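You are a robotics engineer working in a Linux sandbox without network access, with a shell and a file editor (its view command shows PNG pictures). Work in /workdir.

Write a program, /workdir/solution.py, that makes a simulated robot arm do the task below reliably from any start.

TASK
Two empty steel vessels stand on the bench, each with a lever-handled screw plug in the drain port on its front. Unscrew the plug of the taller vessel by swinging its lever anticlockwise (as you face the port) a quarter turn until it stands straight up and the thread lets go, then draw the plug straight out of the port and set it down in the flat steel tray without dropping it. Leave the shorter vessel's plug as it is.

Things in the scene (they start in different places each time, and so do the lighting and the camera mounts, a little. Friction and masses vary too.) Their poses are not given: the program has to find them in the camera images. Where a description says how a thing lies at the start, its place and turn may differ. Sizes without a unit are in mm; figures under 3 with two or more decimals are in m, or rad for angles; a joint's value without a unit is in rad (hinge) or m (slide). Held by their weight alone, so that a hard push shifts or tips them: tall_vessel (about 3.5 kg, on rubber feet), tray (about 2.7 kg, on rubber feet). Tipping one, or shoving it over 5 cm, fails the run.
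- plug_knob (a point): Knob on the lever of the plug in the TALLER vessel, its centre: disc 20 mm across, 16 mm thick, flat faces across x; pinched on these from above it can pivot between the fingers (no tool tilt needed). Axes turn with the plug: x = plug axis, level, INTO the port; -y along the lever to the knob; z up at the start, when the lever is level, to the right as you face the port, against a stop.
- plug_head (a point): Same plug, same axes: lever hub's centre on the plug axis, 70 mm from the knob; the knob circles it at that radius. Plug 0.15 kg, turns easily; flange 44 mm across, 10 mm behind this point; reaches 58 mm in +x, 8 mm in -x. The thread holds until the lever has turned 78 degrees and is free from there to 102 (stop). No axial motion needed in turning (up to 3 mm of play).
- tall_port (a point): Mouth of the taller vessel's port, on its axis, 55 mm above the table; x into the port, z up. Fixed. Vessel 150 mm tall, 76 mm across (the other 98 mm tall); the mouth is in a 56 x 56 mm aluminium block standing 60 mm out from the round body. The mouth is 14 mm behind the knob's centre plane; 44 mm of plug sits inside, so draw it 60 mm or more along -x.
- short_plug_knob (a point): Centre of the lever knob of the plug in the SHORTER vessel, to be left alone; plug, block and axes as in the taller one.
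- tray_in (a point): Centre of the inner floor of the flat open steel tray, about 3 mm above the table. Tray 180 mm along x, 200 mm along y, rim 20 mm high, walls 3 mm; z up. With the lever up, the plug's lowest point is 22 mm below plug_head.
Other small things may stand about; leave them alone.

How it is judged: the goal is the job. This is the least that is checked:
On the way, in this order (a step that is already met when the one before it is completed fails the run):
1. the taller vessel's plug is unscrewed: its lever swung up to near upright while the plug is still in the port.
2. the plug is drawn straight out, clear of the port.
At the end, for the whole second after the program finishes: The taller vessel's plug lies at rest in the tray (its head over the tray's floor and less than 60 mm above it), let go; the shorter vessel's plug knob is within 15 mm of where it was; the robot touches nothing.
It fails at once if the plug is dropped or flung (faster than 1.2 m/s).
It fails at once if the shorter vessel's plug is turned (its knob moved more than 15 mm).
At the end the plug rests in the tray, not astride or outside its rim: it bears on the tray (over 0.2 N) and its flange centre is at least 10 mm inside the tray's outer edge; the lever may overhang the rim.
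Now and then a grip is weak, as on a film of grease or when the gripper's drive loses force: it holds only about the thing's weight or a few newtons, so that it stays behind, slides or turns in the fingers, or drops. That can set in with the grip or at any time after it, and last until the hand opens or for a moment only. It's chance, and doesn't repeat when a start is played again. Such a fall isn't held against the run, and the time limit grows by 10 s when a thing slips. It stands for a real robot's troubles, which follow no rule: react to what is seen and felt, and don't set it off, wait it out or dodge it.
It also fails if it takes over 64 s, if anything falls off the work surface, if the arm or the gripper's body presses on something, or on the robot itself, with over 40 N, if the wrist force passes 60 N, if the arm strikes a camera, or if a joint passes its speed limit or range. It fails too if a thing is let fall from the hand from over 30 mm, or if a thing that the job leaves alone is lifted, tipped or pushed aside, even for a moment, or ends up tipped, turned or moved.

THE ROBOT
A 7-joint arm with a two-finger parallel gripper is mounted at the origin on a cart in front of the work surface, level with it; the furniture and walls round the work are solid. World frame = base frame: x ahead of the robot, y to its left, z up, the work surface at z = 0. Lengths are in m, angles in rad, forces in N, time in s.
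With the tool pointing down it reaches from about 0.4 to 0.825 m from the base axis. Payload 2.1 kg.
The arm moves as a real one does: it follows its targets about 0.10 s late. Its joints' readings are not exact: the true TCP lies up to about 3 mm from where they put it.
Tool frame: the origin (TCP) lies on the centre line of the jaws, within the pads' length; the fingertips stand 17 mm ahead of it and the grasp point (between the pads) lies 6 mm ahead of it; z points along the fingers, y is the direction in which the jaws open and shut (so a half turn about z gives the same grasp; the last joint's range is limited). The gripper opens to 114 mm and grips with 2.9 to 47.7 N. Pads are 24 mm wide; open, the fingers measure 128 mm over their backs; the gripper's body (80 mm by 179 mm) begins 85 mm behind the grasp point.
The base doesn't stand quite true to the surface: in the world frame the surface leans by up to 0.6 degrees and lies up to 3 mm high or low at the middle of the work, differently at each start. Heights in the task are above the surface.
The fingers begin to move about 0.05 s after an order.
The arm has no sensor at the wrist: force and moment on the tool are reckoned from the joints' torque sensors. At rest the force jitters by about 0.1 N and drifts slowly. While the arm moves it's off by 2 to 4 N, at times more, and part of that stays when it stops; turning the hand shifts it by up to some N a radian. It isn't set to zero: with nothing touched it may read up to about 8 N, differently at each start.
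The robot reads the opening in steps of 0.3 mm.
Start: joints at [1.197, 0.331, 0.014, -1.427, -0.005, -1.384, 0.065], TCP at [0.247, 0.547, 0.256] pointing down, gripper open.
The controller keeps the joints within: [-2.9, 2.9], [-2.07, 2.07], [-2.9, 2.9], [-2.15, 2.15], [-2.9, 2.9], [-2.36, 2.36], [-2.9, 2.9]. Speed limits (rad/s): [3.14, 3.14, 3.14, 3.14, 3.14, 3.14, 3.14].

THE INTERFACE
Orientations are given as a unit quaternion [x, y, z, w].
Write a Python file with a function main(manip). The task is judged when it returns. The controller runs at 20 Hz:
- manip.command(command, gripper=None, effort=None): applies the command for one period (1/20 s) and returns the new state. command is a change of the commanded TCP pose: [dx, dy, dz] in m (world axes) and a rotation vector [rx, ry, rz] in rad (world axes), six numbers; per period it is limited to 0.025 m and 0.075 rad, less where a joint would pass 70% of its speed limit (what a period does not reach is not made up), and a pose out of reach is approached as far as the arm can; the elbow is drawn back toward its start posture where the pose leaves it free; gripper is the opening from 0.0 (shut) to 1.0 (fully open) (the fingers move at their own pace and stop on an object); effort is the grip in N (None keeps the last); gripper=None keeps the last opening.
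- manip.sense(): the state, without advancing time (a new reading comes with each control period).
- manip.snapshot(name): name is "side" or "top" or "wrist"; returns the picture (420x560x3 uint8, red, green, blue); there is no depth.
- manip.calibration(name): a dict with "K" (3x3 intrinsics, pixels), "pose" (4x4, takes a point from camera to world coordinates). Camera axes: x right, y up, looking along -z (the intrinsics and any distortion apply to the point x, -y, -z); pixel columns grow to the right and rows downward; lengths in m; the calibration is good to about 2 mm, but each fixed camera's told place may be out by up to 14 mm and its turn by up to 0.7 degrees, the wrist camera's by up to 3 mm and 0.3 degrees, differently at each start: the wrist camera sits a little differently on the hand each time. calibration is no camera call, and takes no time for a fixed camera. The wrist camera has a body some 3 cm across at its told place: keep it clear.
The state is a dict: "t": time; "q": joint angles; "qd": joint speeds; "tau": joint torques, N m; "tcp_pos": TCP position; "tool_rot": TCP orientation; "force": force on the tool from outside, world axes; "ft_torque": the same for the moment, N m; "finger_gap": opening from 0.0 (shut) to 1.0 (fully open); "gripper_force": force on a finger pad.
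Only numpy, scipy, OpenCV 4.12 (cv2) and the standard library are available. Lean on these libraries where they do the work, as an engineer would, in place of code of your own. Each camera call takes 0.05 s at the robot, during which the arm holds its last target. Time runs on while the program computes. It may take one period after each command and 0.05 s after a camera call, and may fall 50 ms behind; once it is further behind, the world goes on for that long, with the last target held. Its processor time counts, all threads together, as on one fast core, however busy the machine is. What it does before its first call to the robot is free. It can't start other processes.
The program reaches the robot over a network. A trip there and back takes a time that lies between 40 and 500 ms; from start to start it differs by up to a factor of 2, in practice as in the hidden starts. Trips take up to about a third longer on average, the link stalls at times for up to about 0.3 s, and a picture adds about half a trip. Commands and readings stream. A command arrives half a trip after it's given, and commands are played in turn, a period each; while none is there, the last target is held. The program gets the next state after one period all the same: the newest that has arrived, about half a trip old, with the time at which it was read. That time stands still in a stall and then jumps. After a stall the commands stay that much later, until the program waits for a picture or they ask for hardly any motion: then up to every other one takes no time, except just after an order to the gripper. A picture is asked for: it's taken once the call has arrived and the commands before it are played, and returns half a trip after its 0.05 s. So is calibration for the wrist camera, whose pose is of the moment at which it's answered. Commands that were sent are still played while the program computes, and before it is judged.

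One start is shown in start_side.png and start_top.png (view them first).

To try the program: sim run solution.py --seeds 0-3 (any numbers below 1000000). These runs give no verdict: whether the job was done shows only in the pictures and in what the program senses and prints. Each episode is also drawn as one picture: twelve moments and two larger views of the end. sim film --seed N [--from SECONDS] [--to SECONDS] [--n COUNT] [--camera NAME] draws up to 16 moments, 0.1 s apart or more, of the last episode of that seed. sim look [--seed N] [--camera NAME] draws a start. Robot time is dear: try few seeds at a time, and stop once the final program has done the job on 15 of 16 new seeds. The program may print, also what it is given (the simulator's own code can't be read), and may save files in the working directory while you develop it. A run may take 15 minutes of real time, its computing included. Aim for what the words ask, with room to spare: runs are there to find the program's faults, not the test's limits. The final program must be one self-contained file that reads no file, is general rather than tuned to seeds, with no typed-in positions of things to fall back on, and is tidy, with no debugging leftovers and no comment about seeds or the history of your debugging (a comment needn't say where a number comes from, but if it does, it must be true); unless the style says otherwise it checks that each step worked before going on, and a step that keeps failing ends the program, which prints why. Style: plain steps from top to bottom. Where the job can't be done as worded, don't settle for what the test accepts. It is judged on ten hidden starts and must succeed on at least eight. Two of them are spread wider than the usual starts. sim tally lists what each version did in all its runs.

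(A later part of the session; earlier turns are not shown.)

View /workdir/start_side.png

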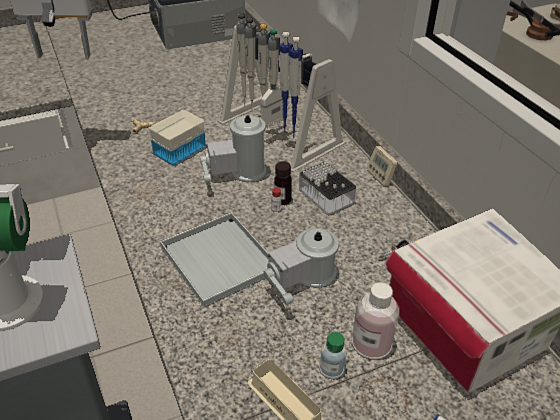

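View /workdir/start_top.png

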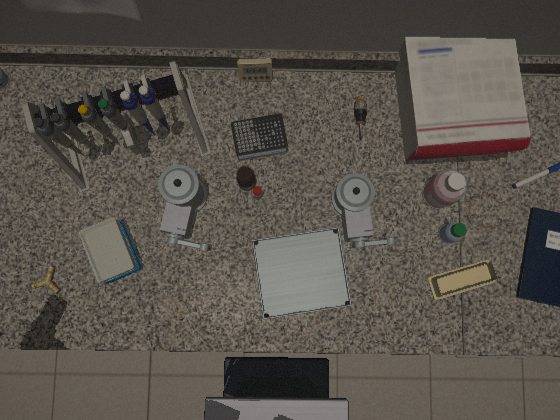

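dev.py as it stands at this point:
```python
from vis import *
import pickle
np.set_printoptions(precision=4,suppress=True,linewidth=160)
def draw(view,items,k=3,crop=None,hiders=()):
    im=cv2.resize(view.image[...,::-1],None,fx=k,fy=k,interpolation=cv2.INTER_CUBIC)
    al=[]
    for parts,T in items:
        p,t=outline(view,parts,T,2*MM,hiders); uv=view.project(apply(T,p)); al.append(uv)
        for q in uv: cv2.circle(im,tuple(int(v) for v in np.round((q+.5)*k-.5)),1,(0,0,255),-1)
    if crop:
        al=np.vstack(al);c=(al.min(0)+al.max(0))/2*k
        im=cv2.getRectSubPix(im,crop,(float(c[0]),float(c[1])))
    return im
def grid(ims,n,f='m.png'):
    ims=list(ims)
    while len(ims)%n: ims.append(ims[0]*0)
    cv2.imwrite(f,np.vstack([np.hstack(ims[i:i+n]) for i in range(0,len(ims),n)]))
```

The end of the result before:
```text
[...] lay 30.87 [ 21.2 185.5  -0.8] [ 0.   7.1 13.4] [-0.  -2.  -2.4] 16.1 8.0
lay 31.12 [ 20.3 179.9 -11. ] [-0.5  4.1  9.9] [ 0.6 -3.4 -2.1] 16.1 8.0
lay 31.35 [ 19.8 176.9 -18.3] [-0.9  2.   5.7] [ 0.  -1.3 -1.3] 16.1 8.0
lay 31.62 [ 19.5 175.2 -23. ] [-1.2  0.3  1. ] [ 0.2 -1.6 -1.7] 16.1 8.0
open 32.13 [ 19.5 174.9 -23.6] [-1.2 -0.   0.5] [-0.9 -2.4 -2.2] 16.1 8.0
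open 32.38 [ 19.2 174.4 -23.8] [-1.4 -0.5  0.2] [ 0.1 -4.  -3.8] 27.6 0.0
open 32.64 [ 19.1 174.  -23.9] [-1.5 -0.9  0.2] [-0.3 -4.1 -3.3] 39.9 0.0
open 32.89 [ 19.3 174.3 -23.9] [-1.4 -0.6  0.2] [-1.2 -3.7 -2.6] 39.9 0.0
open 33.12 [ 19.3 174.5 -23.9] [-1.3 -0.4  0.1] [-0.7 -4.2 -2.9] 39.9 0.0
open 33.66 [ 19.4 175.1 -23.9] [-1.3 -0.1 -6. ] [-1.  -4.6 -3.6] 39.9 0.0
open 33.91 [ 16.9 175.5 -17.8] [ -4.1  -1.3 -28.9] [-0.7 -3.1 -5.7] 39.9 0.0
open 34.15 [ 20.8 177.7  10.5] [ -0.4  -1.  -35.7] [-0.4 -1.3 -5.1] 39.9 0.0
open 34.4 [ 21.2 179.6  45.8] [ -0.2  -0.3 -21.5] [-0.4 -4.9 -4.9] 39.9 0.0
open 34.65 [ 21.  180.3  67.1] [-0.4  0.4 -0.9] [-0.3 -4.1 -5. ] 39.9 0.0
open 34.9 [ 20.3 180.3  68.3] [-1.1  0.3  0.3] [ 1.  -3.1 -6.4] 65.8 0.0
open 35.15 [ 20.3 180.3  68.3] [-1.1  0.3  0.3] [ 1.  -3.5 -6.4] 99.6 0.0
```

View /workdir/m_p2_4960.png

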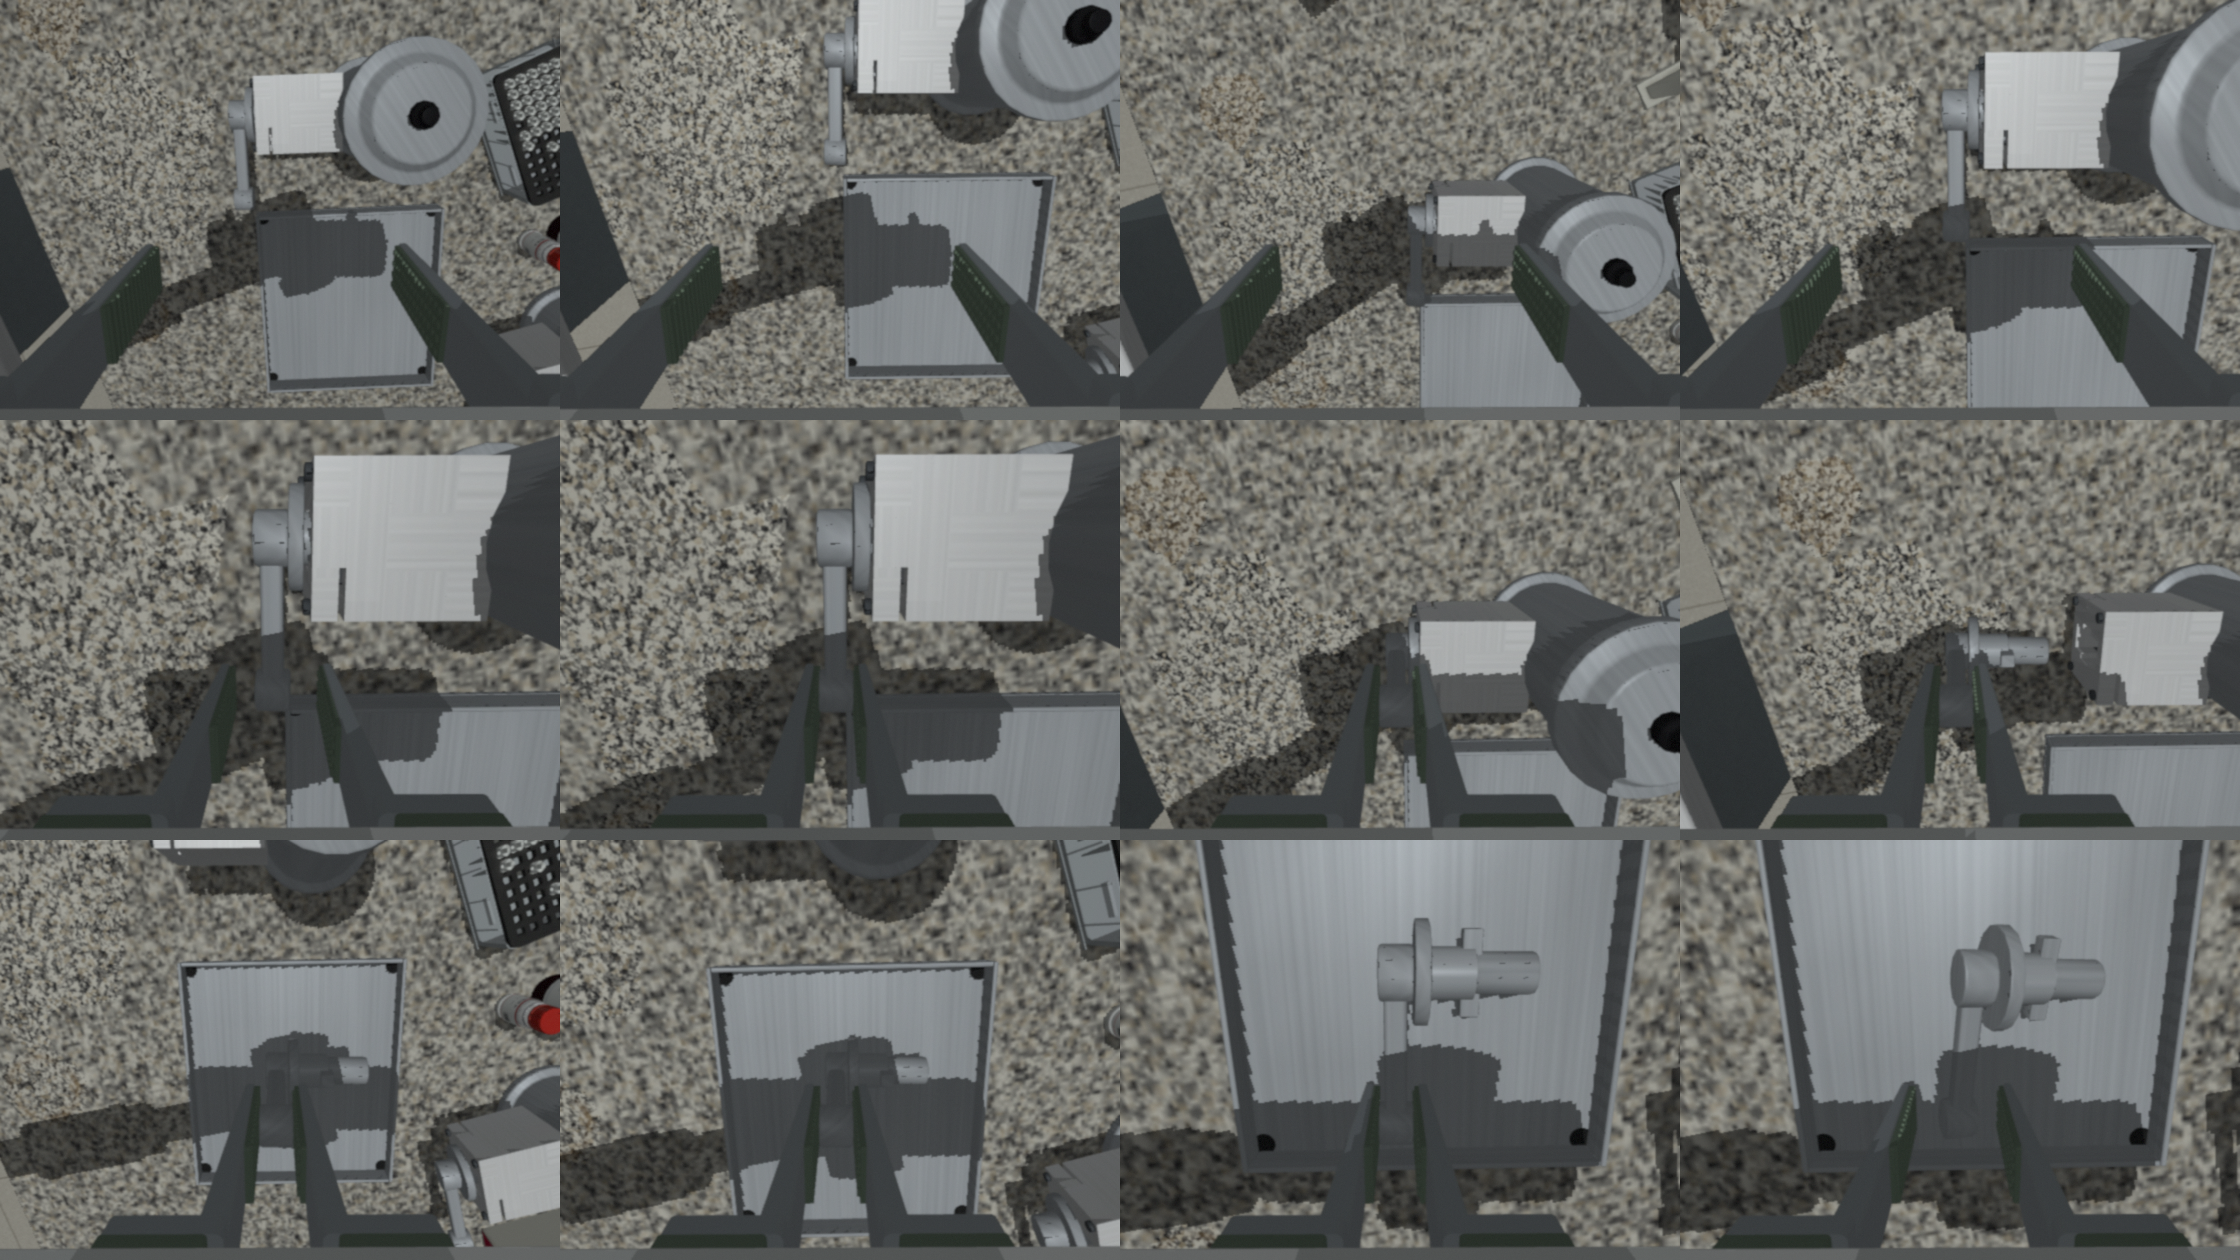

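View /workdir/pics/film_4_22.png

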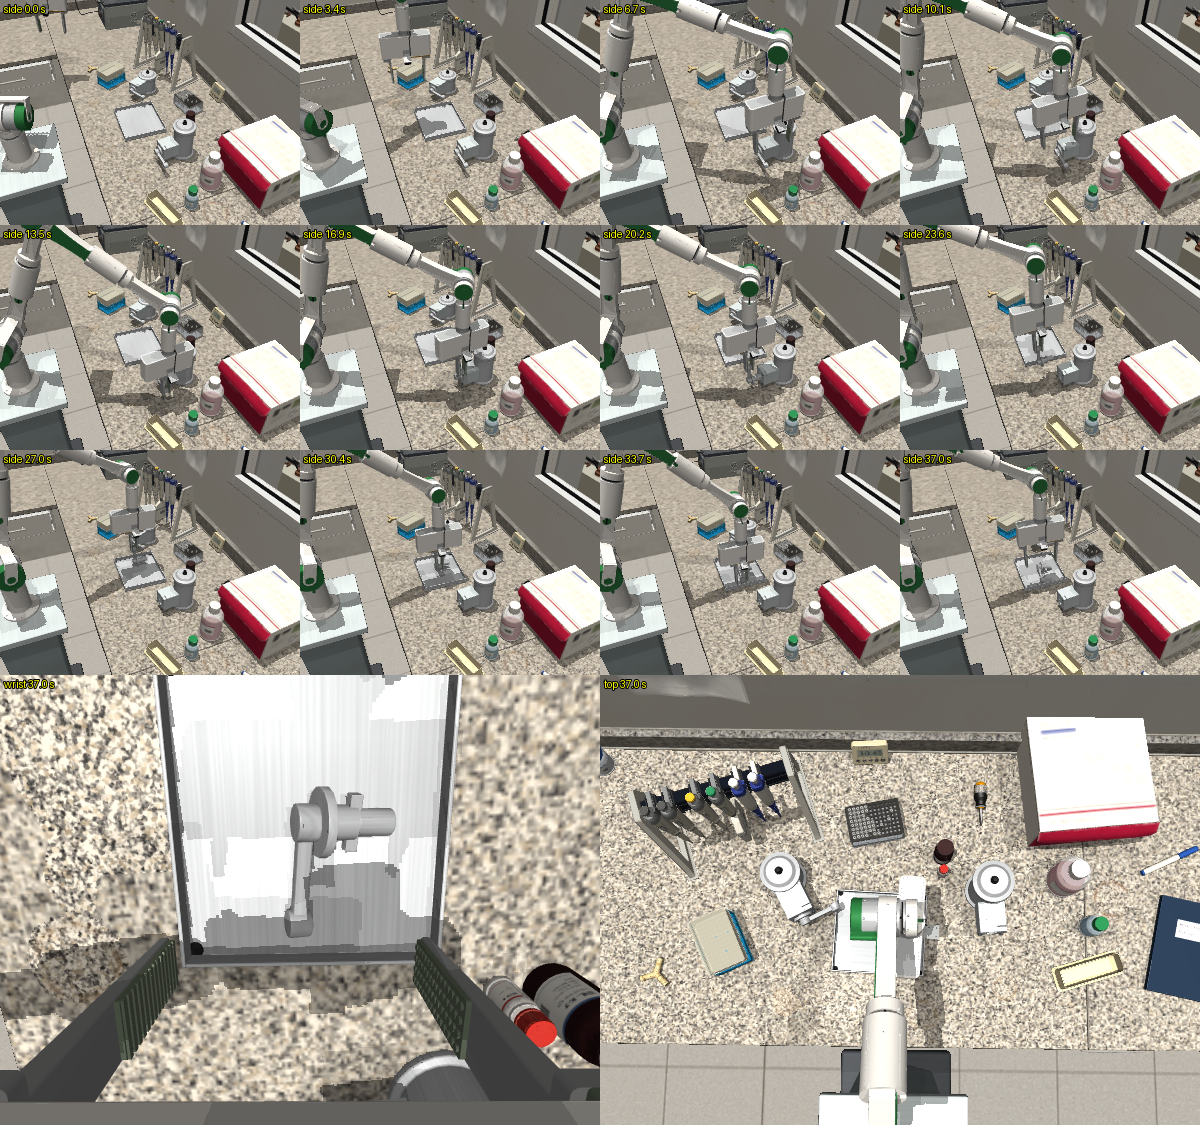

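```bash
cd /workdir; cat > t4.py <<'E'
from dev import *
from scipy.optimize import minimize
DS=[pickle.load(open(f'data/{f}.pk','rb')) for f in ('p2_4960','p2_4776')]
VS=[[View(*p[1:4]) for p in D['pics']] for D in DS]
M=PLUG+vessel(150)
ims=[]
for D,V in zip(DS,VS):
    P=D['P']
    for i in range(5):
        T,s=fit([V[i]],M,P,[.003,.003,.006,0,0,.02],.7,2*MM);print(i,(apply(np.linalg.inv(P),T[:3,3])*1e3).round(1),np.degrees(yaw_of(T)-yaw_of(P)).round(2),round(s,3))
    for i in (0,2,4):
        ims.append(draw(V[i],[(M,P)],3)[(0,400,0)[i//2]:,560:1660][:760] if i<4 else draw(V[i],[(M,P)],3)[60:820,580:1680])
grid([ims[i] for i in (0,3,1,4,2,5)],2)
E
python3 t4.py
```

View /workdir/m.png

```text
0 [ 0.  -0.1 -0.7] 0.05 0.378
1 [ 0.3  0.2 -1.9] -0.56 0.277
2 [ 0.7 -0.4  2. ] 0.5 0.268
3 [-0.3  0.7  2. ] -0.02 0.237
4 [0.4 0.4 5.6] -0.09 0.12
0 [-0.2  0.8  0.1] -0.4 0.426
1 [0.5 0.4 0.2] -0.45 0.302
2 [ 1.4 -1.7 -0.9] 0.78 0.31
3 [0.3 0.2 3.1] -0.2 0.256
4 [0.5 0.5 6. ] -0.43 0.12
```

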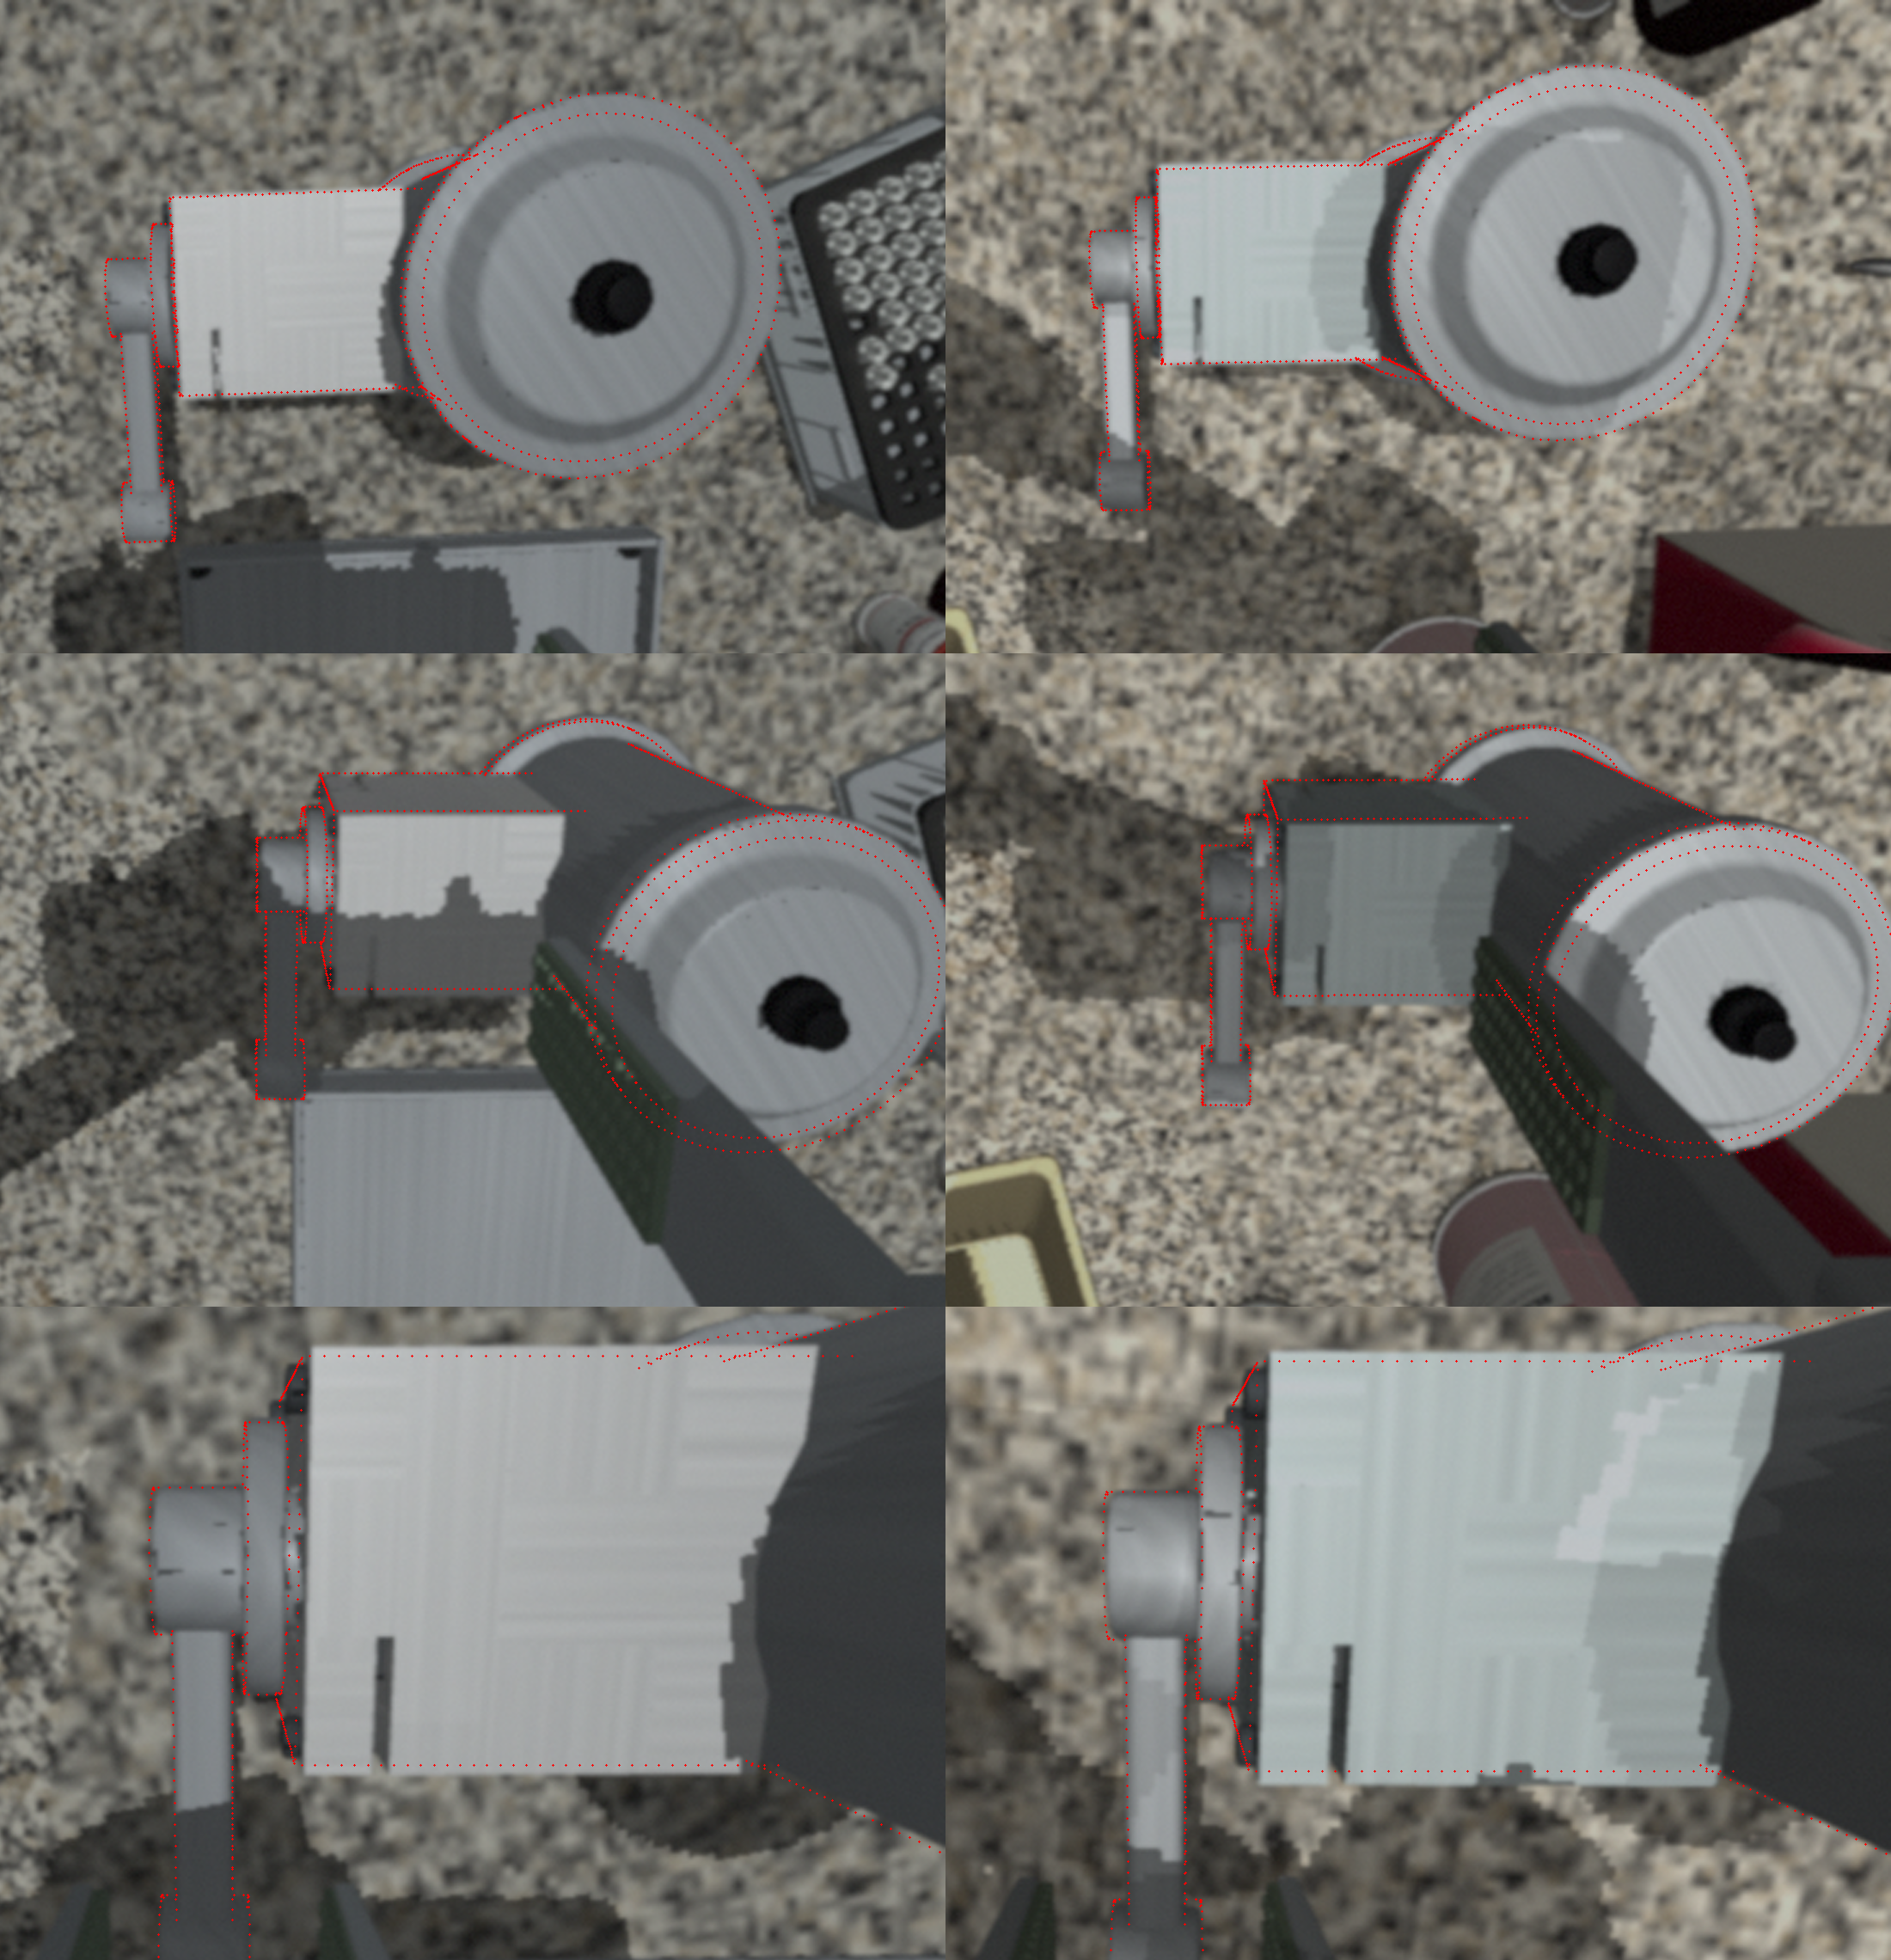

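```bash
cd /workdir; cat > t5.py <<'E'
from dev import *
DS=[pickle.load(open(f'data/{f}.pk','rb')) for f in ('p2_4960','p2_4776')]
VS=[[View(*p[1:4]) for p in D['pics']] for D in DS]
d=dict(bx=14.5,bw=29,bt=29,bb=-29,cx=112,lr=42,lt=95,lb=89,fr=45,ft=-48,r=38,sr=33,tr=28,tt=102,lw=5,lh=4,hub=12)
def model(d):
    c=(d['cx'],0,0)
    return [Cylinder(0,(-8,8),d['hub']),Cylinder(0,(-8,8),10,(0,-70,0)),Box((-d['lw'],d['lw']),(-65,0),(-d['lh'],d['lh'])),Cylinder(0,(7,13),22),
     Box((d['bx'],90),(-d['bw'],d['bw']),(d['bb'],d['bt'])),Cylinder(2,(-52,d['lt']-2),d['r'],c),Cylinder(2,(d['lb'],d['lt']),d['lr'],c),Cylinder(2,(-54,d['ft']),d['fr'],c)]
Ps=[D['P'] for D in DS]
def sc(d):
    M=model(d);s=n=0
    for V,P in zip(VS,Ps):
        for v in V[:5]:
            a,b=edge_score(v,*outline(v,M,P,2*MM),P[None,:3,:3],P[None,:3,3],.7);s+=a[0];n+=b[0]
    return s
for it in range(3):
    Ps=[fit(V[:5],model(d),P,[.002,.002,.004,.01,.01,.02],.7,3*MM,rounds=40)[0] for V,P in zip(VS,Ps)]
    for k in d:
        if k in('sr','tr','tt'):continue
        c=d[k]+np.array([-2,-1,-.5,0,.5,1,2]);d[k]=float(c[np.argmax([sc({**d,k:x}) for x in c])])
    print(d,[ (P[:3,3],Rotation.from_matrix(P[:3,:3]).as_euler('ZYX',degrees=True)) for P in Ps])
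for V,P in zip(VS,Ps):
  for i in range(5):
    T,s=fit([V[i]],model(d),P,[.003,.003,.006,0,0,.02],.7,2*MM);print(i,(apply(np.linalg.inv(P),T[:3,3])*1e3).round(1),np.degrees(yaw_of(T)-yaw_of(P)).round(2),round(s,3))
PL=[Cylinder(0,(-8,8),12),Cylinder(0,(-8,8),10,(0,-70,0)),Box((-5,5),(-65,0),(-4,4)),Cylinder(0,(7,13),22),Cylinder(0,(13,33),11),Cylinder(0,(33,58),9),Box((27,34),(-18,18),(-4,4))]
ims=[]
for D,V in zip(DS,VS):
  for i,pt in ((10,0),(12,.3)):
    T=D['tray']@pose([-.01,.005,.021],0,pt)
    T,s=fit([V[i]],PL,T,[.02,.02,0,0,0,.2],3);T,s=fit([V[i]],PL,T,[.005,.005,.005,.2,.2,.1],1,rounds=60);T,s=fit([V[i]],PL,T,[.002,.002,.005,.1,.1,.05],.7,2*MM,rounds=60)
    L=np.linalg.inv(D['tray'])@T;print(i,L[:3,3],Rotation.from_matrix(L[:3,:3]).as_euler('ZYX',degrees=True),s,apply(L,[0,-.07,0]))
    ims.append(draw(V[i],[(PL,T)],3,(700,800)))
  t,s=fit([V[8]],TRAY,D['tray'],[.01,.01,.01,0,0,.05],1);print('tray',t[:3,3]-D['tray'][:3,3],s)
  ims.append(draw(V[8],[(TRAY,t)],3,(700,800)))
grid(ims,3)
E
python3 t5.py
```

View /workdir/m.png

```text
{'bx': 15.5, 'bw': 29.0, 'bt': 30.0, 'bb': -27.0, 'cx': 112.0, 'lr': 42.0, 'lt': 93.0, 'lb': 91.0, 'fr': 45.0, 'ft': -46.0, 'r': 37.5, 'sr': 33, 'tr': 28, 'tt': 102, 'lw': 5.0, 'lh': 2.0, 'hub': 11.5} [(array([0.4878, 0.1191, 0.0546]), array([-10.8448,   0.2309,   0.2093])), (array([ 0.4843, -0.2054,  0.048 ]), array([ 5.1395, -0.172 , -0.2956]))]
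{'bx': 15.5, 'bw': 28.5, 'bt': 32.0, 'bb': -25.0, 'cx': 112.0, 'lr': 42.0, 'lt': 92.0, 'lb': 93.0, 'fr': 45.0, 'ft': -44.0, 'r': 37.5, 'sr': 33, 'tr': 28, 'tt': 102, 'lw': 5.0, 'lh': 1.0, 'hub': 11.0} [(array([0.4875, 0.119 , 0.0545]), array([-10.6934,  -0.2207,   0.1537])), (array([ 0.4841, -0.2054,  0.0492]), array([ 5.2319, -0.2086, -0.1946]))]
{'bx': 15.5, 'bw': 28.5, 'bt': 31.5, 'bb': -23.0, 'cx': 112.0, 'lr': 42.5, 'lt': 92.5, 'lb': 93.0, 'fr': 45.0, 'ft': -42.0, 'r': 37.5, 'sr': 33, 'tr': 28, 'tt': 102, 'lw': 5.0, 'lh': 1.0, 'hub': 11.0} [(array([0.4875, 0.119 , 0.0545]), array([-10.6861,  -0.3256,   0.1284])), (array([ 0.4841, -0.2055,  0.0491]), array([ 5.253 , -0.2881, -0.2548]))]
0 [ 0.4  0.  -0.1] -0.26 0.392
1 [ 0.2  0.1 -0.2] -0.44 0.276
2 [ 0.8 -1.  -1.1] 0.5 0.333
3 [-0.2  0.7  0.4] -0.1 0.273
4 [ 0.  -0.1  0.2] 0.03 0.142
0 [-0.1  0.7 -1. ] -0.3 0.462
1 [0.2 0.7 0.9] -0.3 0.307
2 [ 1.3 -0.9 -1.2] 0.58 0.393
3 [ 0.1 -0.   0.1] 0.03 0.313
4 [-0.1 -0.1 -0.1] 0.01 0.159
10 [-0.0078 -0.0007  0.0222] [-0.3954  0.0586  6.3973] 0.2611664890649052 [-0.0083 -0.0702  0.0144]
12 [-0.0006 -0.0033  0.0225] [-2.3462 15.9827 13.2627] 0.28212797966892106 [-0.0078 -0.0712  0.007 ]
tray [ 0.0039  0.0015 -0.0003] 0.48866476542052184
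10 [-0.01    0.0012  0.0273] [-0.2717  0.7655  1.6469] 0.339594804733842 [-0.0104 -0.0688  0.0253]
12 [-0.0037 -0.0005  0.028 ] [-0.9988 15.6305 10.9354] 0.3738361671084887 [-0.0085 -0.0692  0.0152]
tray [0.0007 0.001  0.0004] 0.5201756376547424
```

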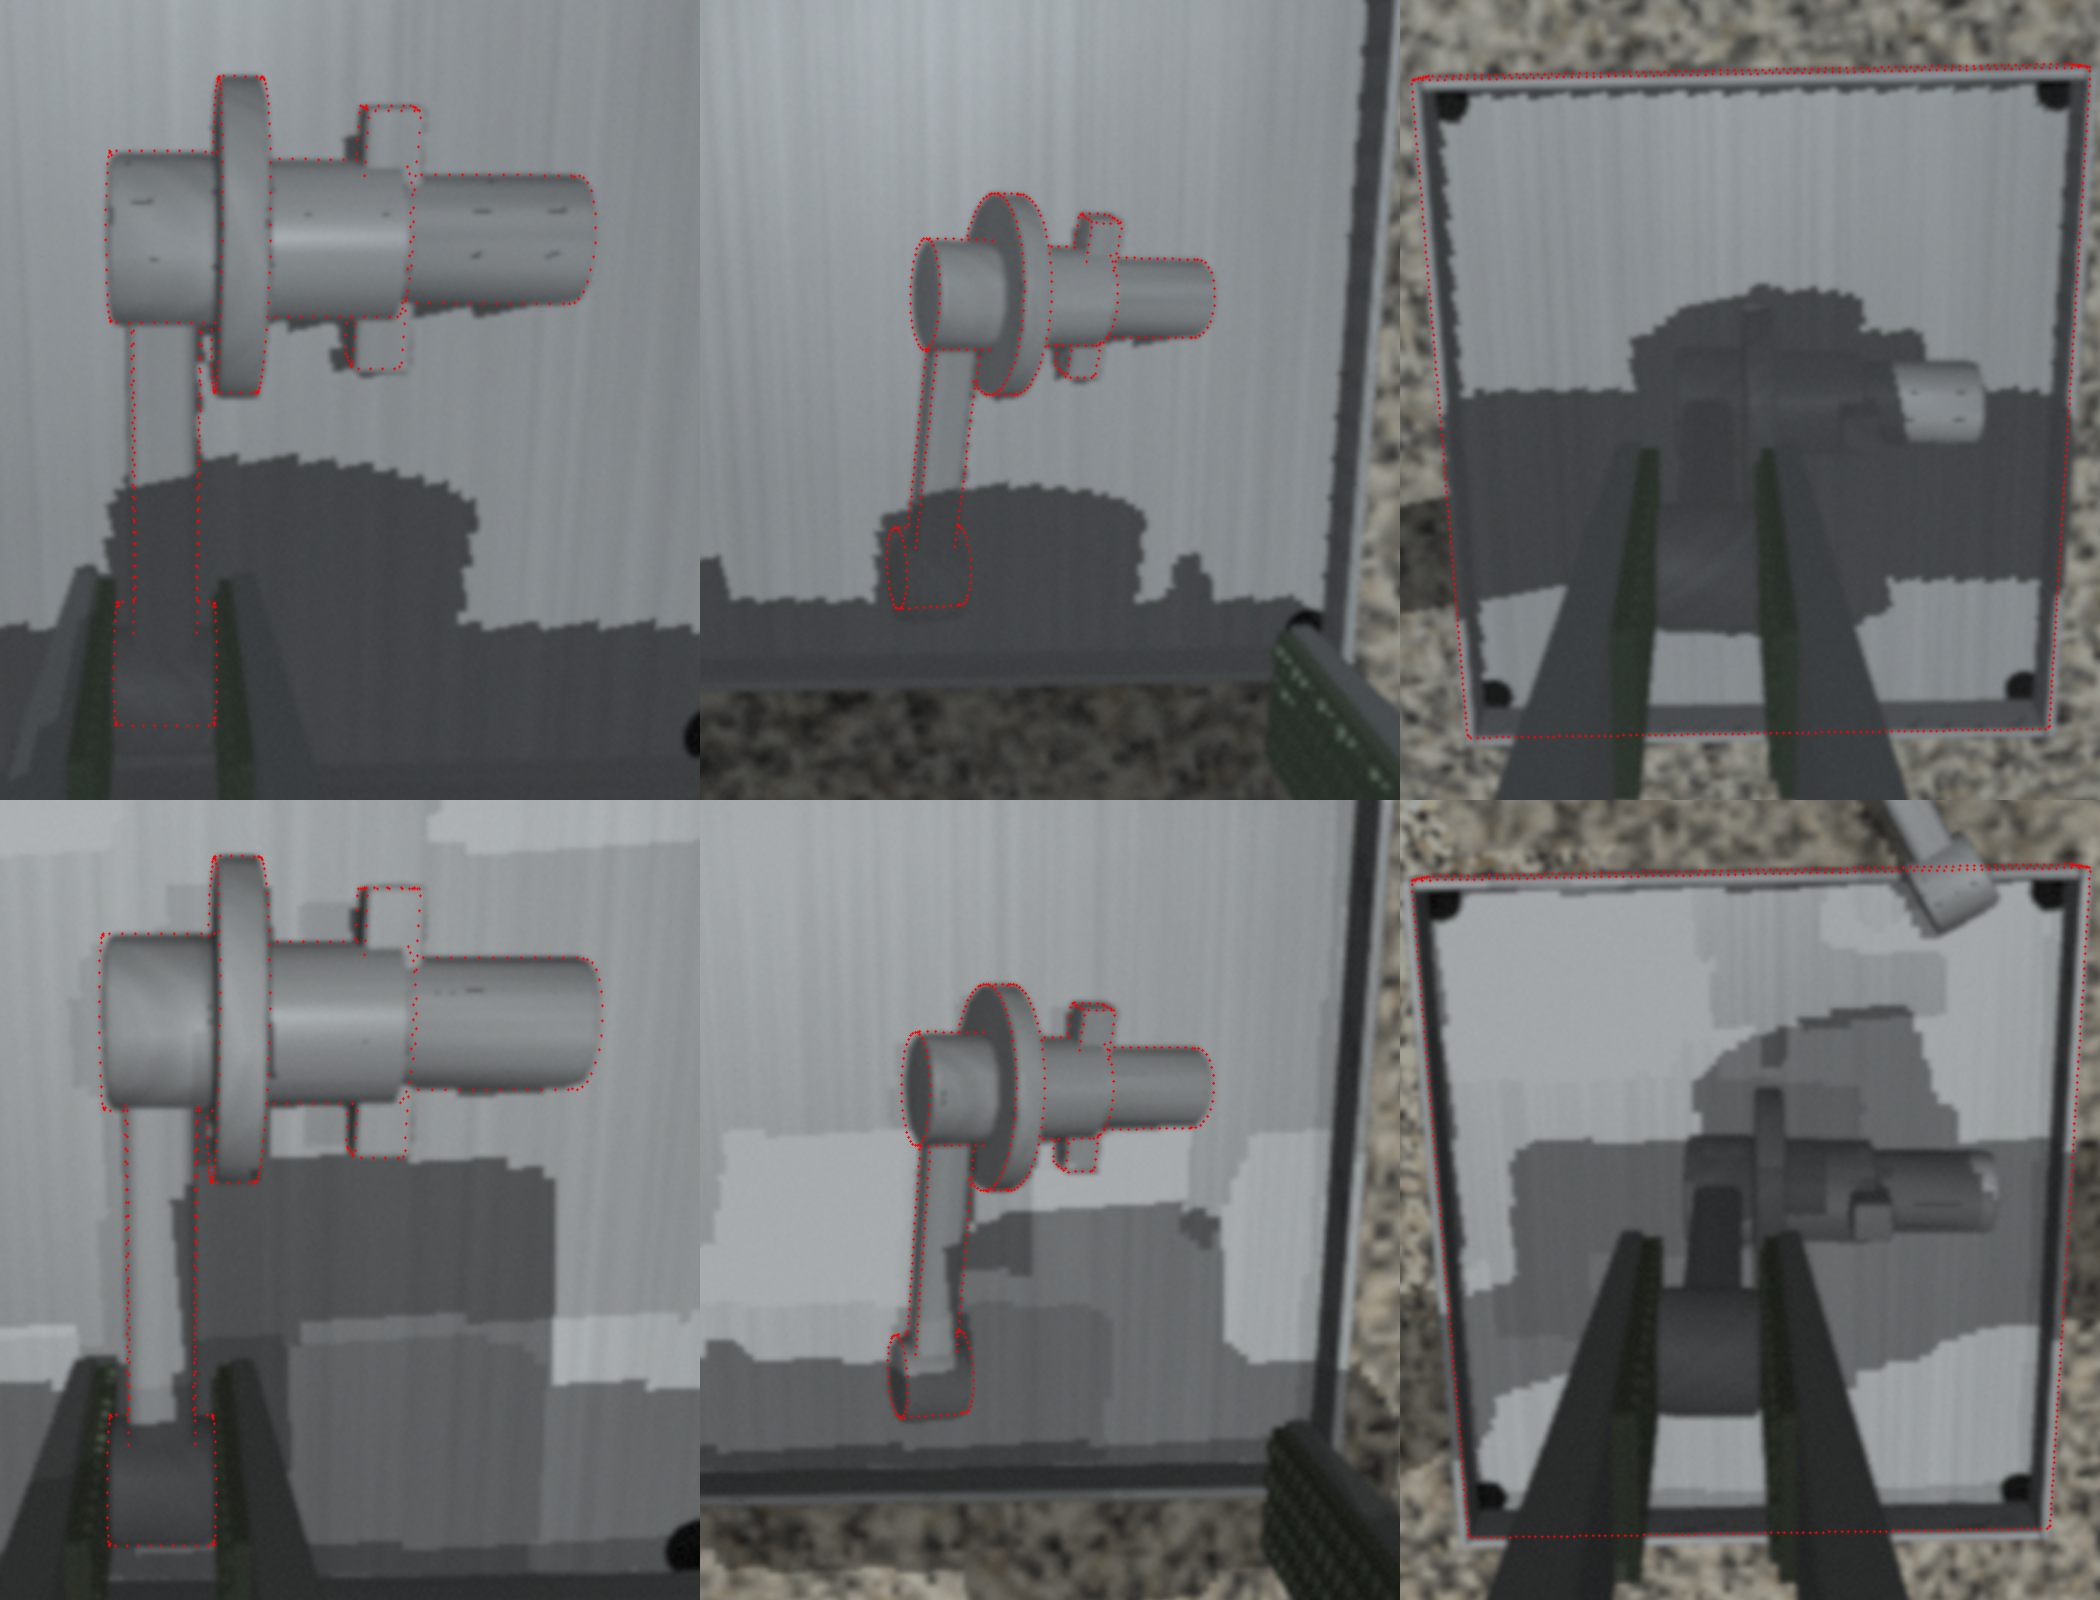

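```bash
cd /workdir; cat > t6.py <<'E'
from dev import *
from scipy.optimize import least_squares
S=[s for f in ('p2_4960','p2_4776') for _,_,s in pickle.load(open(f'data/{f}.pk','rb'))['log']]
p=np.array([s['tcp_pos'] for s in S]);q=np.array([s['q'] for s in S]);r=np.hypot(p[:,0],p[:,1])
f=least_squares(lambda x:r**2+(p[:,2]+x[0])**2-x[1]-x[2]*np.cos(q[:,3]),[.14,.44,.44]);print(f.x,f.fun.std(),q[:,3].min())
for z in (.02,.06,.13,.2):print(z,np.sqrt(f.x[1]+f.x[2]*np.cos(2.15)-(z+f.x[0])**2))
print(abs(np.array([s['qd'] for s in S[-8:]])).max(1))
D=pickle.load(open('data/p1.pk','rb'));V=[View(d[1],d[2]['K'],d[2]['pose']) for d in D[:2]]
for name,a,b in (('bottle',(320,108),(150+(1507-840)/3,90+274/3)),('lid',(368,112),(150+(1578-840)/3,90+352/3))):
  z=np.arange(0,.25,.001);print(name,z[np.argmin([np.linalg.norm(V[0].ray(a,h)-V[1].ray(b,h)) for h in z])])
E
python3 t6.py
```

```text
[0.123  0.4294 0.4224] 0.005743391010298044 -1.9867817429140286
0.02 0.4216730395247081
0.06 0.40592131832961725
0.13 0.36641377484510484
0.2 0.306506104536311
[0.0017 0.0017 0.0012 0.0031 0.001  0.0019 0.0006 0.0041]
bottle 0.097
lid 0.105
```

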